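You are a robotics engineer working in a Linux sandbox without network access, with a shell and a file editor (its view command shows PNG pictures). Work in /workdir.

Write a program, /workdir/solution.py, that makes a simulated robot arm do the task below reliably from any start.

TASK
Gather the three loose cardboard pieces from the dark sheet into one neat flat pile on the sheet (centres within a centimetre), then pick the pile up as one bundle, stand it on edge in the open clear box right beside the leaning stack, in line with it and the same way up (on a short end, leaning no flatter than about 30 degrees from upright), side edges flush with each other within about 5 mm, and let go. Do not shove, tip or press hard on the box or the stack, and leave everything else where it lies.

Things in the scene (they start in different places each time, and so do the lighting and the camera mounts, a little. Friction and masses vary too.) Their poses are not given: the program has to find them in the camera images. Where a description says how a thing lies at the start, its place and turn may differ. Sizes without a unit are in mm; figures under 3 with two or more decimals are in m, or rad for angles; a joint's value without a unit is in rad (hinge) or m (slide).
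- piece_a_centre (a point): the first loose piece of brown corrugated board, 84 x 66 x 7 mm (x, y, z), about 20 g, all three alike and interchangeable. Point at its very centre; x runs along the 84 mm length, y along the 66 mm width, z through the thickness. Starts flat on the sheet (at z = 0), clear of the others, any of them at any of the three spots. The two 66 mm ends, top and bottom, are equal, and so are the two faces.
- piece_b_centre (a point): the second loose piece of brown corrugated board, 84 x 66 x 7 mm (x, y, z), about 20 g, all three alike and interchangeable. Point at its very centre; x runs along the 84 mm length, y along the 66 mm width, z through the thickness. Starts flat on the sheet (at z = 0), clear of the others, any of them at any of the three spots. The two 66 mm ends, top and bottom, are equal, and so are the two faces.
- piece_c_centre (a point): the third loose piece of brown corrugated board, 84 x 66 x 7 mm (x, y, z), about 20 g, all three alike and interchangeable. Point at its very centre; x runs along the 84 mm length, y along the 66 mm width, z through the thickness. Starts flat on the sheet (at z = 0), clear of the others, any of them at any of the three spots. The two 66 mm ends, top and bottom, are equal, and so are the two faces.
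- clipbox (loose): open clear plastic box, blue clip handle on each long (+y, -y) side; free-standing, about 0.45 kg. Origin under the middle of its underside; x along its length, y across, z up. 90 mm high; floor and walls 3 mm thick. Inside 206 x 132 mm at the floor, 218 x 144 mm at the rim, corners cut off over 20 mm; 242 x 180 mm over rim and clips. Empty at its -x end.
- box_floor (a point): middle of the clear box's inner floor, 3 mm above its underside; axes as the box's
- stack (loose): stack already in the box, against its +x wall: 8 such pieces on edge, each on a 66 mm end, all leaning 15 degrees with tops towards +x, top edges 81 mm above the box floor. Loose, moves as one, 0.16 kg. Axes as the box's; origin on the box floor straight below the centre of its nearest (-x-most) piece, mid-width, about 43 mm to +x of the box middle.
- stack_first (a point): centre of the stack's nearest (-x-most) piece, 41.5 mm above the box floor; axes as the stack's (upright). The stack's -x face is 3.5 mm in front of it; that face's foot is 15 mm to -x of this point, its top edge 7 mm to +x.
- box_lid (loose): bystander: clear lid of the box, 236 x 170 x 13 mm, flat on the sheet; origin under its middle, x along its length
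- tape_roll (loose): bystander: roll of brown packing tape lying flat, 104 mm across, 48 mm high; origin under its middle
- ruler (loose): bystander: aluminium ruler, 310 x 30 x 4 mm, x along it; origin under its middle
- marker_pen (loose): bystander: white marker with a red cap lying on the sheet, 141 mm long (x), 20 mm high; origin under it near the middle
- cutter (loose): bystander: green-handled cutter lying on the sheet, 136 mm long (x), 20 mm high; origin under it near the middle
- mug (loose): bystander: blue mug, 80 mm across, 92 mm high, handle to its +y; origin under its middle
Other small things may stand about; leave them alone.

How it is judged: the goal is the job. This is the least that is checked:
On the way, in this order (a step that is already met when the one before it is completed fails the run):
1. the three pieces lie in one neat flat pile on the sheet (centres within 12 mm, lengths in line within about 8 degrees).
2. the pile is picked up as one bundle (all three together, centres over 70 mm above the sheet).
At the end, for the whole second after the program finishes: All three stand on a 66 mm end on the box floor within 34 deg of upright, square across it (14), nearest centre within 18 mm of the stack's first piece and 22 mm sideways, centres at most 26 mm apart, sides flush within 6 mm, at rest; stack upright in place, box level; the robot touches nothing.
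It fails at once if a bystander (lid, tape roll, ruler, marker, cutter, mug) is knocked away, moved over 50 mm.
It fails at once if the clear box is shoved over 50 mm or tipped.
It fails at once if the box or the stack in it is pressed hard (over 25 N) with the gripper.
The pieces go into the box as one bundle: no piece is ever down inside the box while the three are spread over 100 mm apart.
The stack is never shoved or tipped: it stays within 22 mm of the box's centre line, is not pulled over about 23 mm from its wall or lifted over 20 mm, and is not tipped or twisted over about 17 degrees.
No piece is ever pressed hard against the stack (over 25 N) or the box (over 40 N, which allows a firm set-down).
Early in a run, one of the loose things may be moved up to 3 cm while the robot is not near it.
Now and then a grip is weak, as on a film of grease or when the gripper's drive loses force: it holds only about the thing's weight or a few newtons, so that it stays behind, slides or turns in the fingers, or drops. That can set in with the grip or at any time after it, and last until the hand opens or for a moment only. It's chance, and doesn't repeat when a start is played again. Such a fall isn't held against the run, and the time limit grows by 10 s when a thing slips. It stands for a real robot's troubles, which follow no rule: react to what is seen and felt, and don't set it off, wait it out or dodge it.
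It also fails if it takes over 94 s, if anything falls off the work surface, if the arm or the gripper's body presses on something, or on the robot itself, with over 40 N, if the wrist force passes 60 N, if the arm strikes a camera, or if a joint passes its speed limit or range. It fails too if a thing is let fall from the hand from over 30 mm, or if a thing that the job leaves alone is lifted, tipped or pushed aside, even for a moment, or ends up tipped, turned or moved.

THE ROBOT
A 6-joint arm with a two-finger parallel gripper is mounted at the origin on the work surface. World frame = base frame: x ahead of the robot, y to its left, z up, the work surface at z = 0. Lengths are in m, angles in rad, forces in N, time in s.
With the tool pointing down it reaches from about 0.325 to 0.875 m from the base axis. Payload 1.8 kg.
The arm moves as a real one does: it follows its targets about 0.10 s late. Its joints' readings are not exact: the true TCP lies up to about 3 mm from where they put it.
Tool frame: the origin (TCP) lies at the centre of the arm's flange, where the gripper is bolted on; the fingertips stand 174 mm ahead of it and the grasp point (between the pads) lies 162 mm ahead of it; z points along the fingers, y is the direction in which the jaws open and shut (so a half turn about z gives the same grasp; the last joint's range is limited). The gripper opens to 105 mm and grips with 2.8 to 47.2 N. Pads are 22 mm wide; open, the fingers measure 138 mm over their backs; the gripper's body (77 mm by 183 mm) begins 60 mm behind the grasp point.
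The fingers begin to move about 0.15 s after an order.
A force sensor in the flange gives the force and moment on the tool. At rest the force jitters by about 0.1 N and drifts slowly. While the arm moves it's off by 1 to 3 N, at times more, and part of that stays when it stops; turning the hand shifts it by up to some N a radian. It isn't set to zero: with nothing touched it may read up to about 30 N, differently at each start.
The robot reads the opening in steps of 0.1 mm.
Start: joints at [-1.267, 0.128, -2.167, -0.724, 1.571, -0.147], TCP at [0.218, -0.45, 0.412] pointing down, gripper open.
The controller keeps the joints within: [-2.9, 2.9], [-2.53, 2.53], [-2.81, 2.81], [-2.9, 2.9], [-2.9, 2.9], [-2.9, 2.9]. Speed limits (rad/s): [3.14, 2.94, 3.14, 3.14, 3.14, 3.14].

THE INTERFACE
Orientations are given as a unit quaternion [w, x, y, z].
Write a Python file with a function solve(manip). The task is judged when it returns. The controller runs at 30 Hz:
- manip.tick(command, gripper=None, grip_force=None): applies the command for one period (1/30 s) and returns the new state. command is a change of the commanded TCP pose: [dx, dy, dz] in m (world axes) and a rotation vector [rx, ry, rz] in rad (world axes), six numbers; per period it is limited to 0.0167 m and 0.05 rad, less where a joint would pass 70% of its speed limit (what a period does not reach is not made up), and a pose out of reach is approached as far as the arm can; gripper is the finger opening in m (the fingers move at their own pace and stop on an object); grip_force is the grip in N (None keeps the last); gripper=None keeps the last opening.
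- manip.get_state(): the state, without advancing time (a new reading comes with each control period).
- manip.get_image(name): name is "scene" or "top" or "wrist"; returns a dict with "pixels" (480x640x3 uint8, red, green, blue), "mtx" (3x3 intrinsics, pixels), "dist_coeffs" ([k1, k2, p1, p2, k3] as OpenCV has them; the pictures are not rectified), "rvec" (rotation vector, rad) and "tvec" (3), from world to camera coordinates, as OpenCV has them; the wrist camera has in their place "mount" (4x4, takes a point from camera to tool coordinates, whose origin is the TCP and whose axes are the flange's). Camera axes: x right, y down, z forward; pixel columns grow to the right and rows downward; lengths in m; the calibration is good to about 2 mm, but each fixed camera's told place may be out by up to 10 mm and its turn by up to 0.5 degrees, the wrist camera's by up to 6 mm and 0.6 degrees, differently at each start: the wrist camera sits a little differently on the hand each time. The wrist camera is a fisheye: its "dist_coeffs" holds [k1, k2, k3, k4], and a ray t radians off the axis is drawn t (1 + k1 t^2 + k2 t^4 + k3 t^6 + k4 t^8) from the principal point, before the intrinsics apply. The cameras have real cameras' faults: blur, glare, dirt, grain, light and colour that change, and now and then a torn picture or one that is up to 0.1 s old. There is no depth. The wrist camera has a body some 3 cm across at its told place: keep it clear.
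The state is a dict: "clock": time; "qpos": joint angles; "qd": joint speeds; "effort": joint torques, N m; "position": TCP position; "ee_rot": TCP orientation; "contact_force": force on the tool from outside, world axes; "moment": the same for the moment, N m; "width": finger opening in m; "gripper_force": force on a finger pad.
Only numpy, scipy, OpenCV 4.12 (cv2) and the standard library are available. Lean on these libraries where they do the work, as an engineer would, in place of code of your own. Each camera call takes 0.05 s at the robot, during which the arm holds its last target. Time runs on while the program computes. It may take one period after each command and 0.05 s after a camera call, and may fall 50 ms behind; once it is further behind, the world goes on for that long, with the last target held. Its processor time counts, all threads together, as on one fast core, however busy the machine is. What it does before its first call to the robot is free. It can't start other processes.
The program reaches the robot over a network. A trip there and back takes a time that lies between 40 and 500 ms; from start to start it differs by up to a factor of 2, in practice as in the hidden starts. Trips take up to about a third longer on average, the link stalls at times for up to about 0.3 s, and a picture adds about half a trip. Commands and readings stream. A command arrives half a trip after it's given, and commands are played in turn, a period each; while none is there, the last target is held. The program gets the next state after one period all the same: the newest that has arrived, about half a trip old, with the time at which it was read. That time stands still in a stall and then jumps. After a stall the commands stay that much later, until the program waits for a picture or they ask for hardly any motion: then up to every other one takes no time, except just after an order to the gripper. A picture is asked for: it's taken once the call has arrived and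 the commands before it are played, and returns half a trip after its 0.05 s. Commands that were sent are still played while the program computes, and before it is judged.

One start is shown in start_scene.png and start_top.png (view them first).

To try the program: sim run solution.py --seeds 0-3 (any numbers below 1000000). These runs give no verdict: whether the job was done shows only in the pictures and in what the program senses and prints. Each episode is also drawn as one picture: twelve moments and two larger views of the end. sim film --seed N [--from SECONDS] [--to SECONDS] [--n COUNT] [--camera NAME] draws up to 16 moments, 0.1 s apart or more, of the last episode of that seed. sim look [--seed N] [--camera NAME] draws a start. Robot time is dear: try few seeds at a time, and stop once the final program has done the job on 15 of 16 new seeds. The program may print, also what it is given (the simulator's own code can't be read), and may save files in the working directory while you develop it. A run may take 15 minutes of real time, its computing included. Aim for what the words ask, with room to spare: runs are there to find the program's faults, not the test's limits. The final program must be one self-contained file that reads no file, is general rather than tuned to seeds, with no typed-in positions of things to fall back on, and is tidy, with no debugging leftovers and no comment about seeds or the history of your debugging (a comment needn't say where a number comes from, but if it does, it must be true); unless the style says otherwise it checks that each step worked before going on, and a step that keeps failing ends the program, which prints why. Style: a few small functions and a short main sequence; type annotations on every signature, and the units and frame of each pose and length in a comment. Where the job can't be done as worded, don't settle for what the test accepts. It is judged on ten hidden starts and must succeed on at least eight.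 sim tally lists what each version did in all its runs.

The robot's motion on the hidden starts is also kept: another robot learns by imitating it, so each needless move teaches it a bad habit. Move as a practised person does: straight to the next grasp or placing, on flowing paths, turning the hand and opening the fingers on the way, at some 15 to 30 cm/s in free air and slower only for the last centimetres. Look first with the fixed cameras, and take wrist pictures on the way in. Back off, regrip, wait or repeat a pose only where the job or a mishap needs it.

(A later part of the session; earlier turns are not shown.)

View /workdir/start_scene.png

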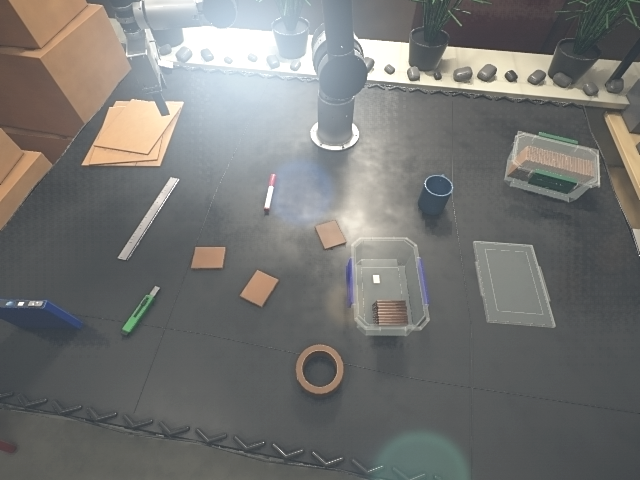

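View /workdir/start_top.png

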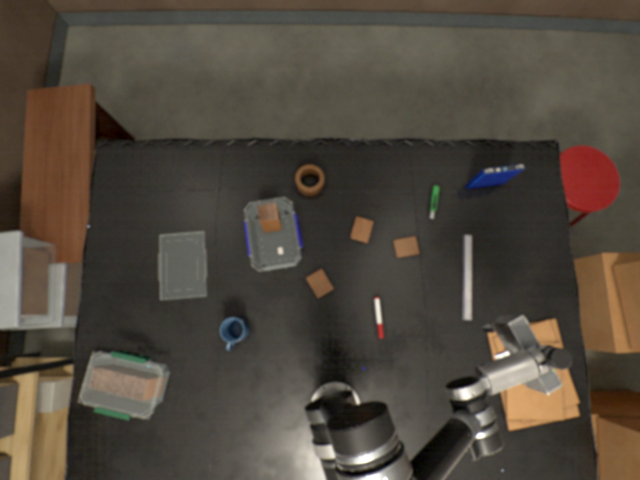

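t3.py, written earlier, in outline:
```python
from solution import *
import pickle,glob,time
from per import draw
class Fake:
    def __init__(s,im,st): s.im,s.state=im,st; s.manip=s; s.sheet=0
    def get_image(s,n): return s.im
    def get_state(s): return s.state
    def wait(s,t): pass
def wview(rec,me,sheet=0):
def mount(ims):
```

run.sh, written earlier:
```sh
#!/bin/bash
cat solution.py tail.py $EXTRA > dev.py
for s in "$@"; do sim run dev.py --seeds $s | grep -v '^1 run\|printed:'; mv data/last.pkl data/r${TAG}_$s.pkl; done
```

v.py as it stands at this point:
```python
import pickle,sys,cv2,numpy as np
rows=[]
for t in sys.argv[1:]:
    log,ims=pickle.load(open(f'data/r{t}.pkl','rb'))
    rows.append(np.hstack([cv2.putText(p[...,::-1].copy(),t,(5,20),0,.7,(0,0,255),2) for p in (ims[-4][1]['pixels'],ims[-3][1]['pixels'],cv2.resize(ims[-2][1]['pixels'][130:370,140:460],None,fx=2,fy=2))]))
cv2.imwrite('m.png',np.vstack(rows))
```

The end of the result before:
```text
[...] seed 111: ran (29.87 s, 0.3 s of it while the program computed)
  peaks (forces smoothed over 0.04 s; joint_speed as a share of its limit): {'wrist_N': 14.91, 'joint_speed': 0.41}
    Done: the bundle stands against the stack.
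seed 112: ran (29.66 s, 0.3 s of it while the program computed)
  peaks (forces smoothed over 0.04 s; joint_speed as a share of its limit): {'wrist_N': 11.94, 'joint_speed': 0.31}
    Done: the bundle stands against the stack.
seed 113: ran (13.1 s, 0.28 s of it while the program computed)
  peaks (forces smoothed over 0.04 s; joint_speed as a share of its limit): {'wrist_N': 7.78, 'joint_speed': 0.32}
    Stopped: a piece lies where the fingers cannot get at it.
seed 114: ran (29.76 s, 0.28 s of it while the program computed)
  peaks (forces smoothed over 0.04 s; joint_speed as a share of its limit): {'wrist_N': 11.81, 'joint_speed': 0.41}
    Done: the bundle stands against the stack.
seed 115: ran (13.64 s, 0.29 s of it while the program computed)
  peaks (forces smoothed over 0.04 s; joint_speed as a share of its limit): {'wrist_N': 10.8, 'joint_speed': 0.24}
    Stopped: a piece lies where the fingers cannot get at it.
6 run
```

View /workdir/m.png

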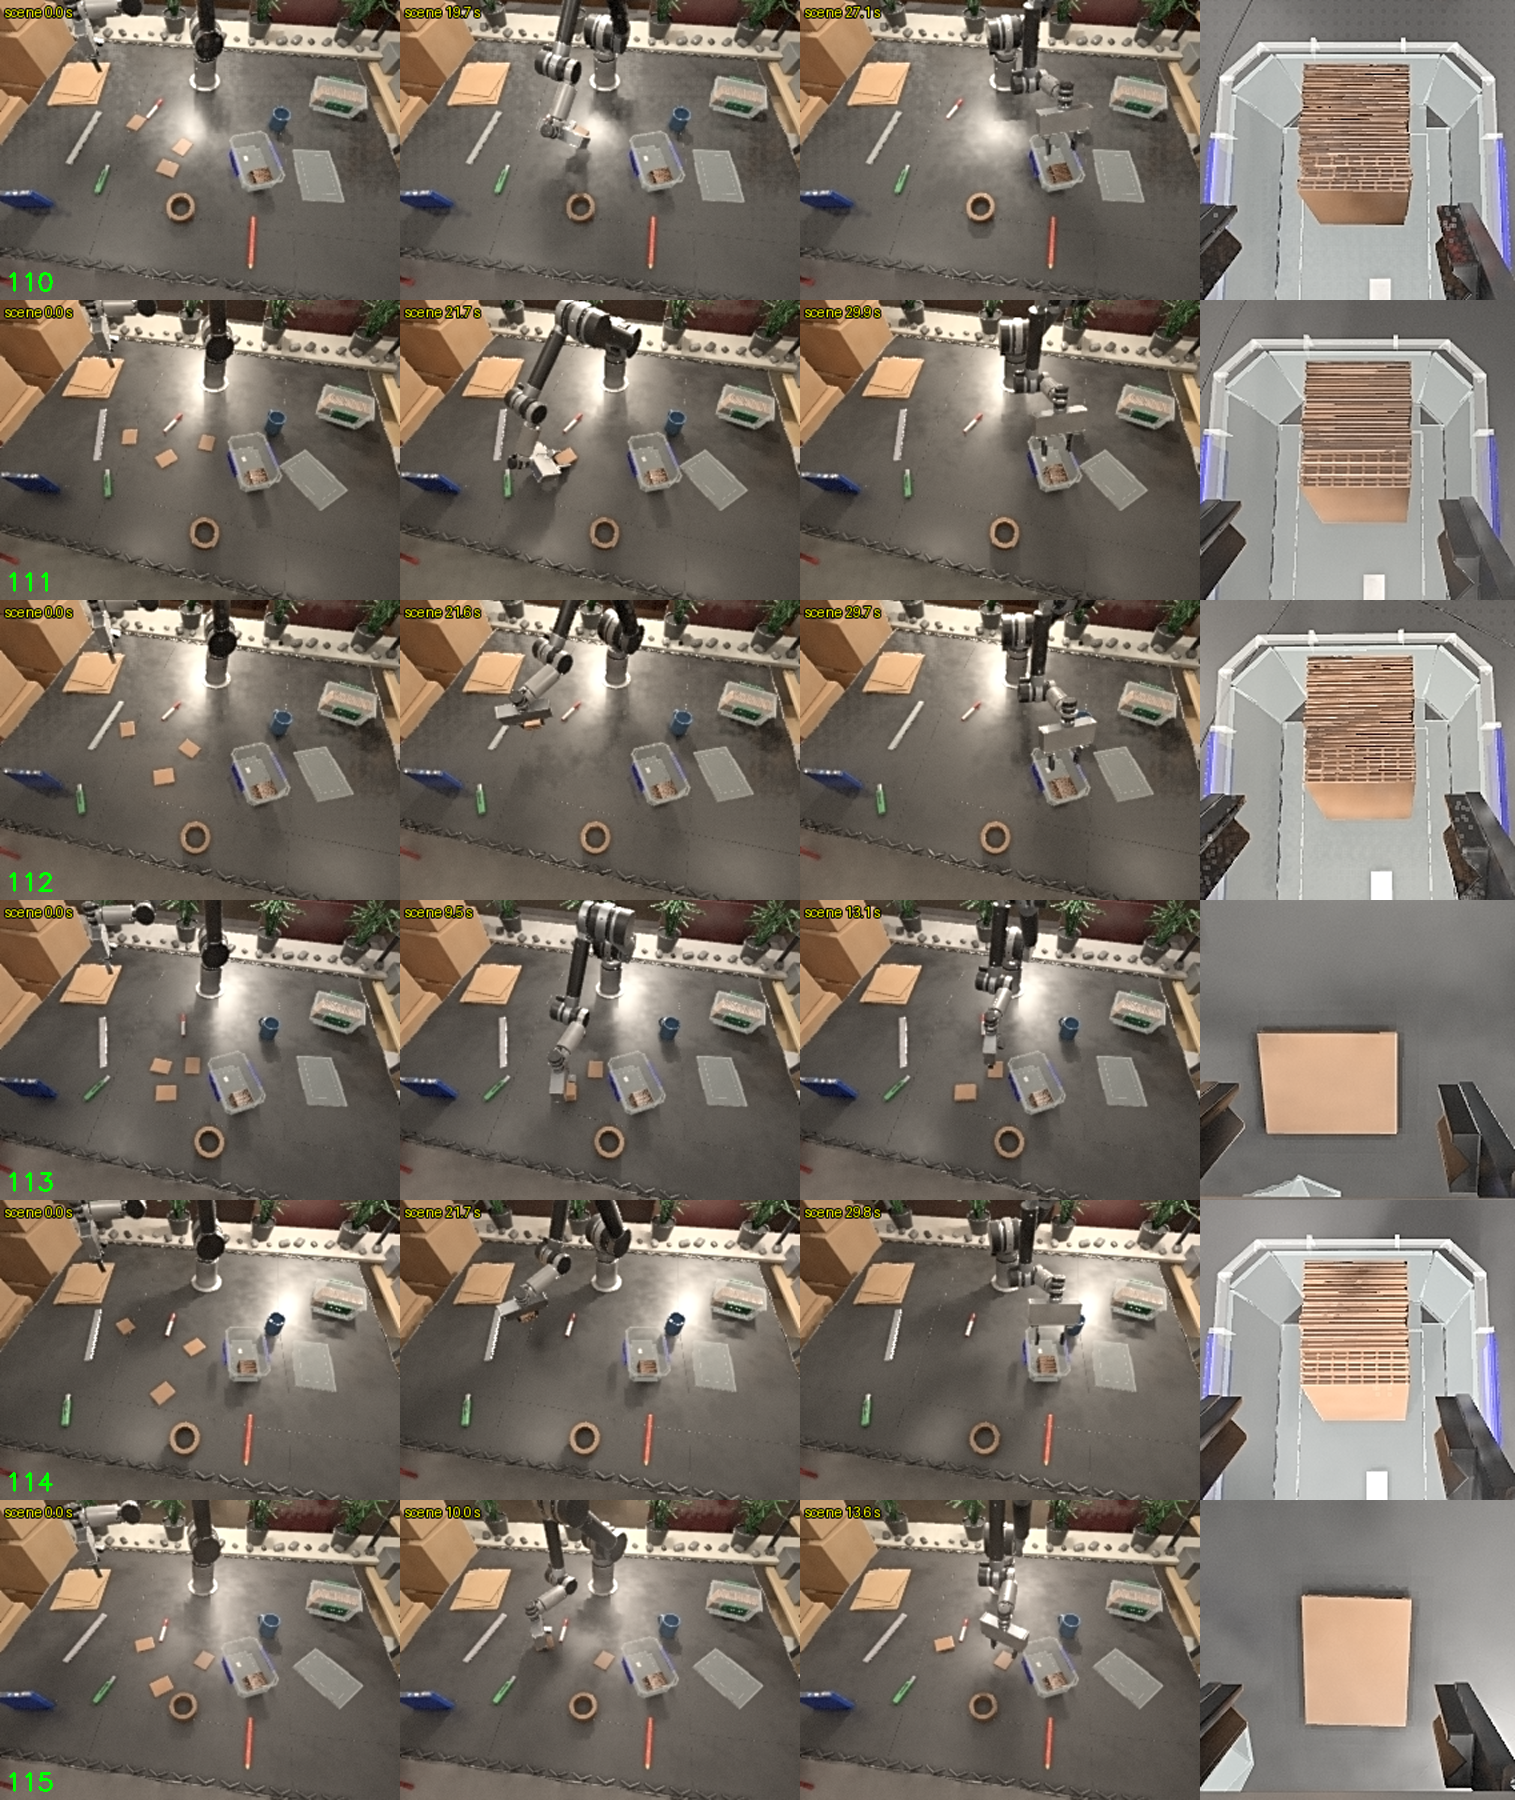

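```bash
cd /workdir && ./run.sh 113 115 | sed 's/np.float64//g;s/array//g'
cat > t12.py <<'E'
import numpy as np,pickle,sys
exec(open('solution.py').read())
np.set_printoptions(precision=3,suppress=True,linewidth=170)
class M:
    def __init__(s,ims): s.ims=ims; s.i=0; s.st=ims[0][2]
    def get_state(s): return s.st
    def tick(s,*a): return s.st
    def get_image(s,n):
        while s.ims[s.i][0]!=n: s.i+=1
        _,im,s.st=s.ims[s.i]; s.i+=1; s.im=im; return im
def load(t):
    log,ims=pickle.load(open(f'data/r{t}.pkl','rb'))
    m=M(ims); arm=Arm(m); arm.move=lambda *a,**k:None; eyes=Eyes(arm); return m,arm,eyes,first_look(arm,eyes)
if __name__=='__main__':
  rows=[]
  for t in sys.argv[1:]:
    m,arm,eyes,scene=load(t)
    v=np.repeat(scene.clutter[...,None]*120,3,2).astype(np.uint8)
    for p in scene.piles:
        v[paint(np.zeros_like(scene.clutter),PIECE,p.pose,1)>0]=(0,128,255)
        print(t,np.linalg.solve(matrix(scene.stack),np.r_[p.pose[:3],1])[:2],p.pose[3]-scene.stack[3])
    tiles=[cv2.resize(v[100:270,50:200][::-1],None,fx=3,fy=3,interpolation=0)]
    for i in (3,len(m.ims)-1):
        m.i=i; w=eyes.wrist(); img=cv2.remap(m.im['pixels'],*eyes.maps['wrist'],1)[...,::-1].copy()
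        P=w.project(place(BOX[[0,1,3,2]],scene.stack)); cv2.polylines(img,[P.round().astype(np.int32)],True,(0,255,0))
        tiles.append(img[20:530,50:750])
    rows.append(np.hstack(tiles))
  cv2.imwrite('m.png',np.vstack(rows))
E
python t12.py _113 _115
```

View /workdir/m.png

```text
seed 113: ran (13.1 s, 0.28 s of it while the program computed)
  peaks (forces smoothed over 0.04 s; joint_speed as a share of its limit): {'wrist_N': 7.78, 'joint_speed': 0.32}
    0.0-3.2 first_look (([ 0.0052, -0.0019, -0.0078, -0.0043]), ([0.0051, 0.0018, 0.0009]), ([0.6453, 0.2215, 0.4986]), [([ 0.5657, -0.1282,  1.5188]), ([ 0.6875, -0.0705, -1.3375]), ([0.5363, 0.0113, 0.15  ])])
    3.2-3.2 choose_site (([ 0.6875, -0.0705, -1.3375]), 1)
    5.1-5.4 look_at [ 0.5659 -0.1256  0.007   1.5125  0.    ]
    3.2-10.2 transfer (([ 0.6872, -0.0699,  0.014 , -1.3375,  0.    ]), (0.0003))
    10.2-10.2 choose_site (([ 0.6872, -0.0699, -1.3375]), 2)
    11.5-11.8 look_at [0.5501 0.032  0.007  0.15   0.    ]
    Stopped: a piece lies where the fingers cannot get at it.
seed 113 drawn, picture: /workdir/pics/film_66_113.png
seed 115: ran (13.65 s, 0.31 s of it while the program computed)
  peaks (forces smoothed over 0.04 s; joint_speed as a share of its limit): {'wrist_N': 13.05, 'joint_speed': 0.24}
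    0.0-3.1 first_look (([-0.0029,  0.0145,  0.0061,  0.0002]), ([0.0026, 0.0009, 0.0072]), ([0.5813, 0.2734, 0.4113]), [([ 0.6538, -0.098 , -0.9562]), ([ 0.4495, -0.2245, -1.1375]), ([ 0.505 ,  0.067 , -0.4187])])
    3.1-3.1 choose_site (([ 0.4495, -0.2245, -1.1375]), 1)
    4.6-5.0 look_at [ 0.6438 -0.1114  0.007  -0.9531  0.    ]
    3.1-10.2 transfer (([ 0.4491, -0.2244,  0.014 , -1.1375,  0.    ]), (0.0001))
    10.2-10.2 choose_site (([ 0.4491, -0.2244, -1.1375]), 2)
    12.0-12.3 look_at [ 0.5013  0.0678  0.007  -0.4562  0.    ]
    Stopped: a piece lies where the fingers cannot get at it.
seed 115 drawn, picture: /workdir/pics/film_67_115.png
_113 [-0.237 -0.269] 1.0201512244017013
_113 [-0.103 -0.277] -1.8360987755982987
_113 [-0.196 -0.132] -0.34859877559829877
_115 [-0.082 -0.369] -1.3675823129985822
_115 [-0.32  -0.404] -1.5488323129985824
_115 [-0.153 -0.159] -0.8300823129985824
```

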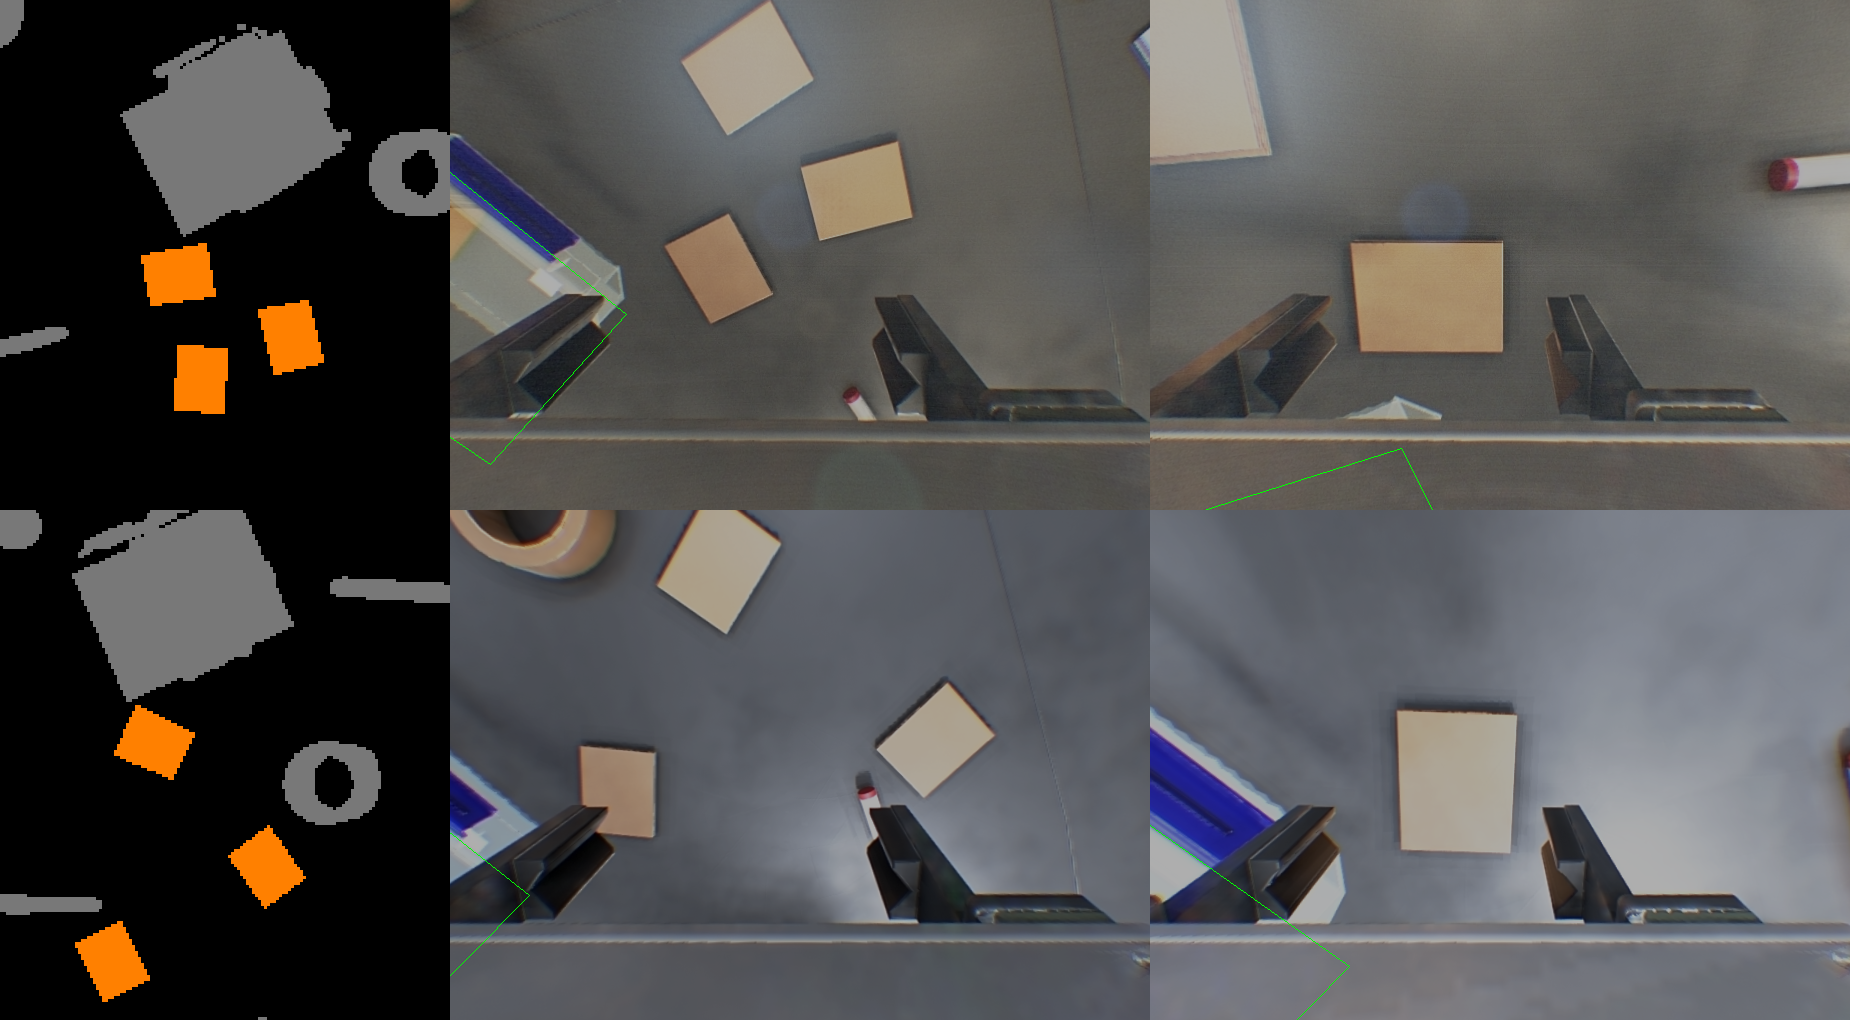

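```bash
cd /workdir && ls *.py; cat snap.py 2>/dev/null; sed -n 1,30p t4.py
cat > t13.py <<'E'
from t12 import *
tiles=[]
for t in ('_104','_7'):
    m,arm,eyes,scene=load(t); m.i=len(m.ims)-2; w=eyes.wrist(); st=fit_stack(w,scene.stack,.02).pose
    m.i=len(m.ims)-1; w=eyes.wrist(); img=cv2.remap(m.im['pixels'],*eyes.maps['wrist'],1)[...,::-1].copy()
    q=[(.121,.057),(.094,.084),(.05,.09)]
    P=np.array([[-.043+a*x,b*y,.09] for x,y in q for a in(1,-1) for b in (1,-1)])
    img=cv2.resize(img,None,fx=2,fy=2)
    for p in w.project(place(P,st)): cv2.circle(img,tuple((2*p).round().astype(int)),3,(0,255,0),-1)
    tiles.append(img[300:950,380:1120])
cv2.imwrite('m.png',np.hstack(tiles))
E
python t13.py
```

View /workdir/m.png

```text
cal.py
dev.py
dump.py
dyn.py
ends.py
fing.py
inj.py
kin.py
mont.py
per.py
probe.py
probe2.py
show.py
snap.py
sol_before.py
solution.py
t1.py
t10.py
t11.py
t12.py
t2.py
t3.py
t4.py
t5.py
t6.py
t7.py
t8.py
t9.py
tail.py
v.py
v1.py
import pickle,time
def solve(m):
    ims=[]
    for n in ('scene','top','wrist','scene','top'):
        im=m.get_image(n); ims.append((n,im,m.get_state()))
    print(ims[-1][2]['clock'])
    pickle.dump(ims,open(f'data/snap_{int(time.time()*1000)}.pkl','wb'))
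from t3 import *
import solution as S
for t,inf in zip('a_1 b_4 c_12 d_2 e_3'.split(),sorted(glob.glob('data/info*'))):
    log,ims=pickle.load(open(f'data/r{t}.pkl','rb')); stack,piles,sh,me,sheet=pickle.load(open(inf,'rb'))
    V=[wview(ims[-3],me,sheet)]+[Eyes(Fake(r[1],r[2])).take(r[0]).shifted(x) for r,x in zip(ims[-2:],sh)]
    t0=time.process_time(); T=distinct(find_tops(V[0])+find_flat(V[1:],.55),stack); print(t,round(time.process_time()-t0,2))
    for m in T: print('  ',m.pose*[1e3,1e3,1e3,57,57],round(m.score,2),round(m.weakest,2),V.index(m.view) if 0 else m.view.lens[0,0],sticks_out(m))
tiles=[]
for s in range(16):
    ims=pickle.load(open(f'data/s_{s}.pkl','rb')); V=[Eyes(Fake(r[1],r[2])).take(r[0]) for r in ims[:2]]
    t0=time.process_time(); st=find_stack(V); P=distinct(find_flat(V,.2),st.pose); t1=time.process_time()
    sc=Scene(st.pose,[Pile(m.pose) for m in P],paint(find_clutter(V,[m.pose for m in P]),BOX,st.pose,1)); t2=time.process_time(); site=choose_site(sc); t3=time.process_time()
    img=cv2.resize(sc.clutter*255,None,fx=3,fy=3,interpolation=0); img=cv2.cvtColor(img,8)
    def dots(pts,pose,c):
        for u in cells(place(pts,pose)): cv2.circle(img,tuple(((u+.5)*3).astype(int)),1,c,-1)
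    for p in sc.piles: dots(patch((-.042,.042),(-.033,.033)),p.pose,(0,120,255))
    dots(np.vstack([fingers(WIDTH, (-0.012, 0.07)),patch((0.07, 0.14), (-0.092, 0.092)), patch((0.14, 0.195), (-0.05, 0))]),site.pose,(0,255,0))
    try: G=[choose_grip(sc,p,site,0) for p in sc.piles if p is not site]
    except Failure: G=[]
    for g in G: dots(fingers(g[1],(-.011,.011)),g[0],(255,100,0))
    tiles.append(img.transpose(1,0,2)[::-1,::-1][60:520,330:810])
    print(s,round(t1-t0,2),round(t3-t2,2),round((time.process_time()-t3)/2,2),[round(m.weakest,2) for m in P],[sticks_out(m) for m in P].count(True),site.pose,site.count,[(round(g[0][3],2),g[1]) for g in G])
cv2.imwrite('m.png',np.vstack([np.hstack(tiles[i:i+4]) for i in range(0,16,4)]))
```

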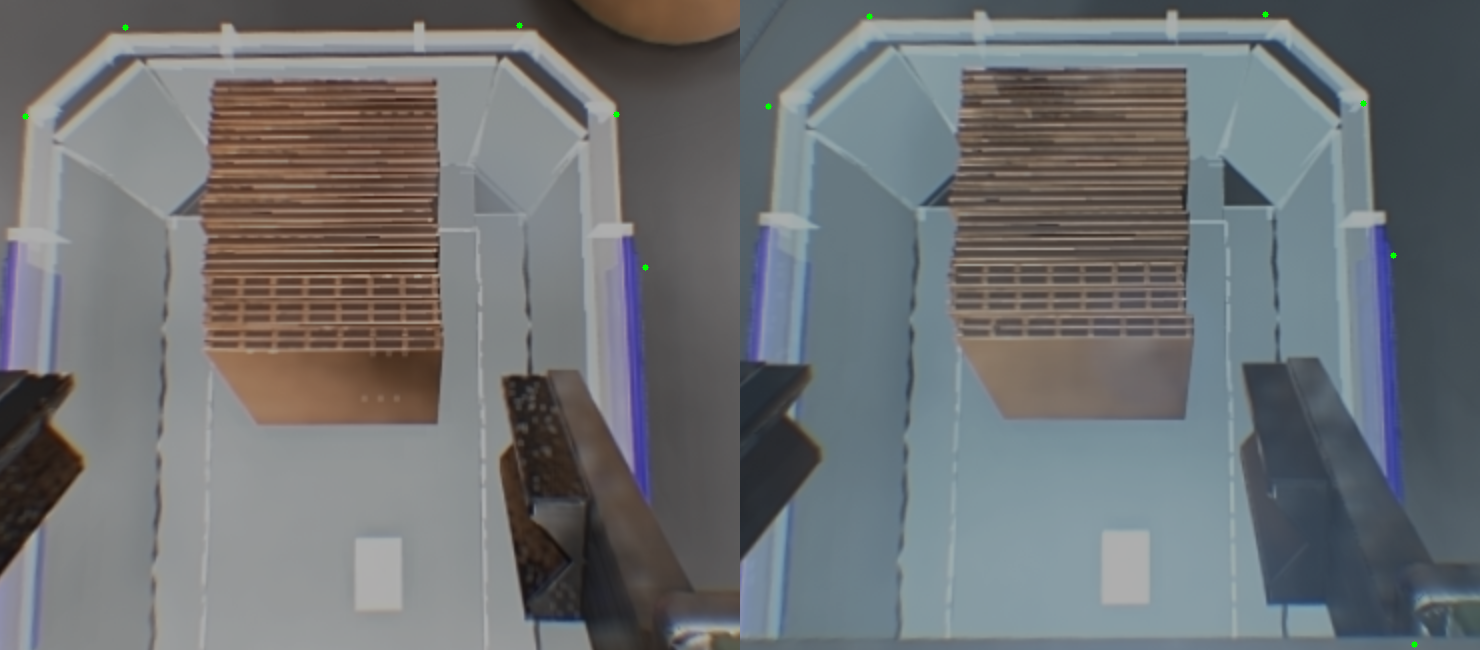

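```bash
cd /workdir && rm -f data/snap_*; for s in $(seq 200 247); do sim run snap.py --seeds $s >/dev/null; mv data/snap_*.pkl data/s_$s.pkl; done; ls data/s_* | wc -l
cat > t14.py <<'E'
from t3 import *
out={}
for f in sorted(glob.glob('data/s_*.pkl')):
    ims=pickle.load(open(f,'rb')); V=[Eyes(Fake(r[1],r[2])).take(r[0]) for r in ims[:2]]
    st=find_stack(V); P=distinct(find_flat(V,.2),st.pose)
    e=Eyes(Fake(ims[2][1],ims[2][2]))
    try: e.calibrate_wrist(); ok=''
    except Failure: ok='NOCAL'
    out[f[7:-4]]=(st.pose,[m.pose for m in P],find_clutter(V,[m.pose for m in P]))
    L=[np.linalg.solve(matrix(st.pose),np.r_[m.pose[:3],1])[:2]+[.043,0] for m in P]
    print(f[7:-4],ok,round(st.score,2),st.pose[[0,1,3]],[round(m.weakest,2) for m in P],max(L,key=lambda l:l[1])*1e3)
pickle.dump(out,open('data/scenes.pkl','wb'))
E
python t14.py
```

```text
64
0  0.71 [0.55 0.26 0.51] [0.78, 0.76, 0.76] [-194.5  -244.22]
1  0.65 [0.64 0.25 0.17] [0.83, 0.83, 0.82] [-174.05 -262.71]
10  0.74 [0.6  0.25 0.15] [0.81, 0.81, 0.77] [-140.65 -296.86]
11  0.51 [0.48 0.17 0.45] [0.82, 0.79, 0.75] [-186.75 -253.88]
12  0.73 [0.56 0.26 0.34] [0.83, 0.82, 0.82] [-143.05 -282.15]
13  0.67 [0.58 0.34 0.37] [0.82, 0.82, 0.77] [-193.26 -177.65]
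14  0.71 [0.6  0.25 0.44] [0.82, 0.8, 0.8] [-239.67 -180.65]
15  0.73 [0.6  0.2  0.29] [0.8, 0.79, 0.77] [-144.58 -206.14]
2  0.73 [0.6  0.24 0.59] [0.83, 0.8, 0.74] [-256.09 -160.86]
200  0.72 [0.6  0.18 0.17] [0.82, 0.81, 0.76] [-161.82 -216.38]
201  0.72 [0.56 0.26 0.2 ] [0.74, 0.75, 0.74] [-103.39 -286.83]
202  0.72 [0.65 0.25 0.16] [0.81, 0.8, 0.73] [ -97.21 -201.31]
203  0.74 [0.52 0.3  0.09] [0.75, 0.76, 0.75] [ -65.63 -227.97]
204  0.61 [0.54 0.21 0.2 ] [0.78, 0.77, 0.76] [ -86.53 -245.1 ]
205  0.7 [0.54 0.37 0.3 ] [0.81, 0.8, 0.76] [-165.7  -312.85]
206  0.7 [0.5  0.28 0.52] [0.8, 0.8, 0.78] [-141.51 -196.87]
207  0.68 [0.55 0.31 0.11] [0.79, 0.74, 0.73] [-168.15 -452.77]
208  0.73 [0.55 0.17 0.47] [0.78, 0.74, 0.62] [-149.21 -172.02]
209  0.69 [0.57 0.26 0.49] [0.8, 0.8, 0.8] [-218.25 -224.91]
210  0.63 [0.6  0.27 0.47] [0.78, 0.75, 0.72] [-233.26 -227.82]
211  0.67 [0.61 0.26 0.56] [0.8, 0.79, 0.63] [-253.14 -140.99]
212  0.75 [0.6  0.29 0.35] [0.8, 0.8, 0.76] [-182.17 -185.9 ]
213  0.7 [0.56 0.23 0.3 ] [0.82, 0.82, 0.79] [-134.24 -237.96]
214  0.74 [0.59 0.23 0.12] [0.8, 0.79, 0.73] [-152.77 -276.74]
215  0.69 [0.61 0.33 0.56] [0.78, 0.76, 0.75] [-247.57 -292.4 ]
216  0.6 [0.54 0.35 0.16] [0.81, 0.75, 0.75] [-136.73 -448.93]
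217  0.74 [0.6  0.22 0.49] [0.81, 0.79, 0.79] [-193.15 -158.71]
218  0.66 [0.59 0.25 0.16] [0.77, 0.74, 0.72] [-104.18 -238.43]
219  0.7 [0.62 0.23 0.17] [0.79, 0.78, 0.73] [ -72.28 -196.63]
220  0.65 [0.65 0.23 0.52] [0.81, 0.8, 0.79] [-161.71 -165.87]
221  0.58 [0.58 0.24 0.13] [0.8, 0.8, 0.78] [-113.82 -297.52]
222  0.69 [0.56 0.22 0.24] [0.81, 0.78, 0.75] [-122.94 -237.48]
223  0.73 [0.63 0.31 0.54] [0.79, 0.78, 0.78] [-229.22 -240.04]
224  0.74 [0.58 0.28 0.45] [0.82, 0.79, 0.78] [-158.33 -172.5 ]
225  0.65 [0.53 0.2  0.54] [0.81, 0.8, 0.8] [-160.93 -140.19]
226  0.75 [0.65 0.22 0.54] [0.79, 0.79, 0.77] [-188.67  -74.28]
227  0.71 [0.56 0.23 0.24] [0.8, 0.79, 0.75] [-131.47 -248.28]
228  0.64 [0.56 0.26 0.42] [0.76, 0.74, 0.69] [-184.15 -250.52]
229  0.73 [0.6  0.24 0.45] [0.82, 0.81, 0.79] [-191.02  -58.83]
230  0.71 [0.65 0.19 0.26] [0.81, 0.8, 0.78] [-193.95  -60.  ]
231  0.74 [0.57 0.26 0.21] [0.76, 0.74, 0.71] [-128.96 -269.39]
232  0.71 [0.6  0.23 0.19] [0.8, 0.76, 0.76] [ -80.46 -185.58]
233  0.72 [0.56 0.31 0.29] [0.8, 0.79, 0.79] [-106.72 -225.38]
234  0.58 [0.56 0.35 0.11] [0.73, 0.73, 0.71] [ -84.52 -317.03]
235  0.73 [0.57 0.26 0.22] [0.79, 0.76, 0.74] [-136.33 -301.81]
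236  0.7 [0.55 0.24 0.4 ] [0.8, 0.79, 0.78] [-154.99 -221.14]
237  0.75 [0.51 0.25 0.29] [0.79, 0.78, 0.77] [-129.39 -258.05]
238  0.6 [0.54 0.29 0.46] [0.83, 0.81, 0.73] [-144.4  -187.93]
239  0.58 [0.62 0.19 0.56] [0.79, 0.78, 0.73] [-157.99 -122.52]
240  0.73 [0.58 0.23 0.4 ] [0.8, 0.78, 0.74] [-139.27 -183.92]
241  0.67 [0.6  0.28 0.54] [0.79, 0.75, 0.73] [-265.93 -206.87]
242  0.7 [0.61 0.21 0.11] [0.77, 0.75, 0.74] [-162.07 -224.76]
243  0.69 [0.64 0.12 0.32] [0.75, 0.74, 0.69] [-203.01 -203.19]
244  0.68 [0.66 0.2  0.36] [0.77, 0.77, 0.76] [-179.6  -191.65]
245  0.73 [0.55 0.25 0.55] [0.8, 0.77, 0.76] [-206.96 -214.64]
246  0.67 [0.67 0.19 0.27] [0.83, 0.81, 0.77] [-245.28 -210.64]
247  0.6 [0.6  0.16 0.26] [0.72, 0.5, 0.47] [-102.8  -193.12]
3  0.74 [0.57 0.35 0.22] [0.82, 0.81, 0.76] [-136.25 -383.71]
4  0.75 [0.6  0.26 0.57] [0.82, 0.82, 0.8] [-268.63 -320.39]
5  0.69 [0.58 0.38 0.26] [0.82, 0.82, 0.82] [-193.84 -327.13]
6  0.71 [0.6  0.25 0.21] [0.78, 0.78, 0.78] [-176.36 -277.62]
7  0.75 [0.57 0.25 0.6 ] [0.79, 0.77, 0.75] [-212.79 -172.31]
8  0.65 [0.58 0.29 0.22] [0.74, 0.74, 0.71] [-163.63 -333.78]
9  0.64 [0.64 0.3  0.45] [0.83, 0.8, 0.8] [-283.84 -174.9 ]
```

```bash
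cd /workdir && cat > t15.py <<'E'
from t3 import *
sc=pickle.load(open('data/scenes.pkl','rb')); rng=np.random.default_rng(0)
RIM=np.array([[-.043+a*x,b*y,.09] for x,y in ((.121,.061),(.097,.084),(.06,.09)) for a in(1,-1) for b in (1,-1)])
res=[]
for k,(st,P,cl) in sc.items():
    hull=cv2.convexHull((place(RIM,st)[:,:2]*1e3).astype(np.float32))
    dist=lambda pts:min(-cv2.pointPolygonTest(hull,(float(x*1e3),float(y*1e3)),True) for x,y in pts[:,:2])
    def ring(x0,x1,y): return np.array([[a,b,0] for a in np.linspace(x0,x1,8) for b in(-y,y)]+[[a,b,0] for a in (x0,x1) for b in np.linspace(-y,y,20)])
    p0=min(P,key=lambda p:dist(p[None]))
    for n in range(12):
        a=rng.uniform(0,7); p=p0+np.r_[rng.uniform(.015,.03)*np.array([np.cos(a),np.sin(a)]),0,0,0]*(n>0)
        edge=dist(place(ring(-.042,.042,.033),p))
        if edge<0: continue
        def best(slides,pitch,side=0):
            r=[]
            for q in range(4):
                for s in slides:
                    s=s*(1 if q%2==0 else .7)
                    h=compose(p+[0,0,0,q*np.pi/2,0],np.array([s,0,0,0,0.]))
                    x0=.06*np.sin(pitch)-.0385*np.cos(pitch)
                    r.append(min(dist(place(ring(x0,x0+.077,.092),h)),6+dist(place(ring(-.011,.011,.06+q%2*.009),h))))
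            return max(r)
        res.append((n>0,edge,best([0],0),best([0,.015,.03],0),best([0,.015,.03],.45)))
R=np.array(res)
for nud in(0,1):
    r=R[R[:,0]==nud]; print(nud,len(r),'edge',np.percentile(r[:,1],[0,2,5,10]))
    for c in(2,3,4): print('  ',[round(np.mean(r[:,c]<t),3) for t in(0,5,10,15)])
E
python t15.py| sed 's/np.float64//g'
```

```text
0 64 edge [15.83 17.93 25.82 54.9 ]
   [(0.016), (0.016), (0.031), (0.047)]
   [(0.0), (0.0), (0.0), (0.0)]
   [(0.0), (0.0), (0.0), (0.0)]
1 700 edge [ 1.29 18.51 35.59 50.82]
   [(0.014), (0.02), (0.029), (0.039)]
   [(0.0), (0.0), (0.001), (0.007)]
   [(0.0), (0.0), (0.0), (0.0)]
```

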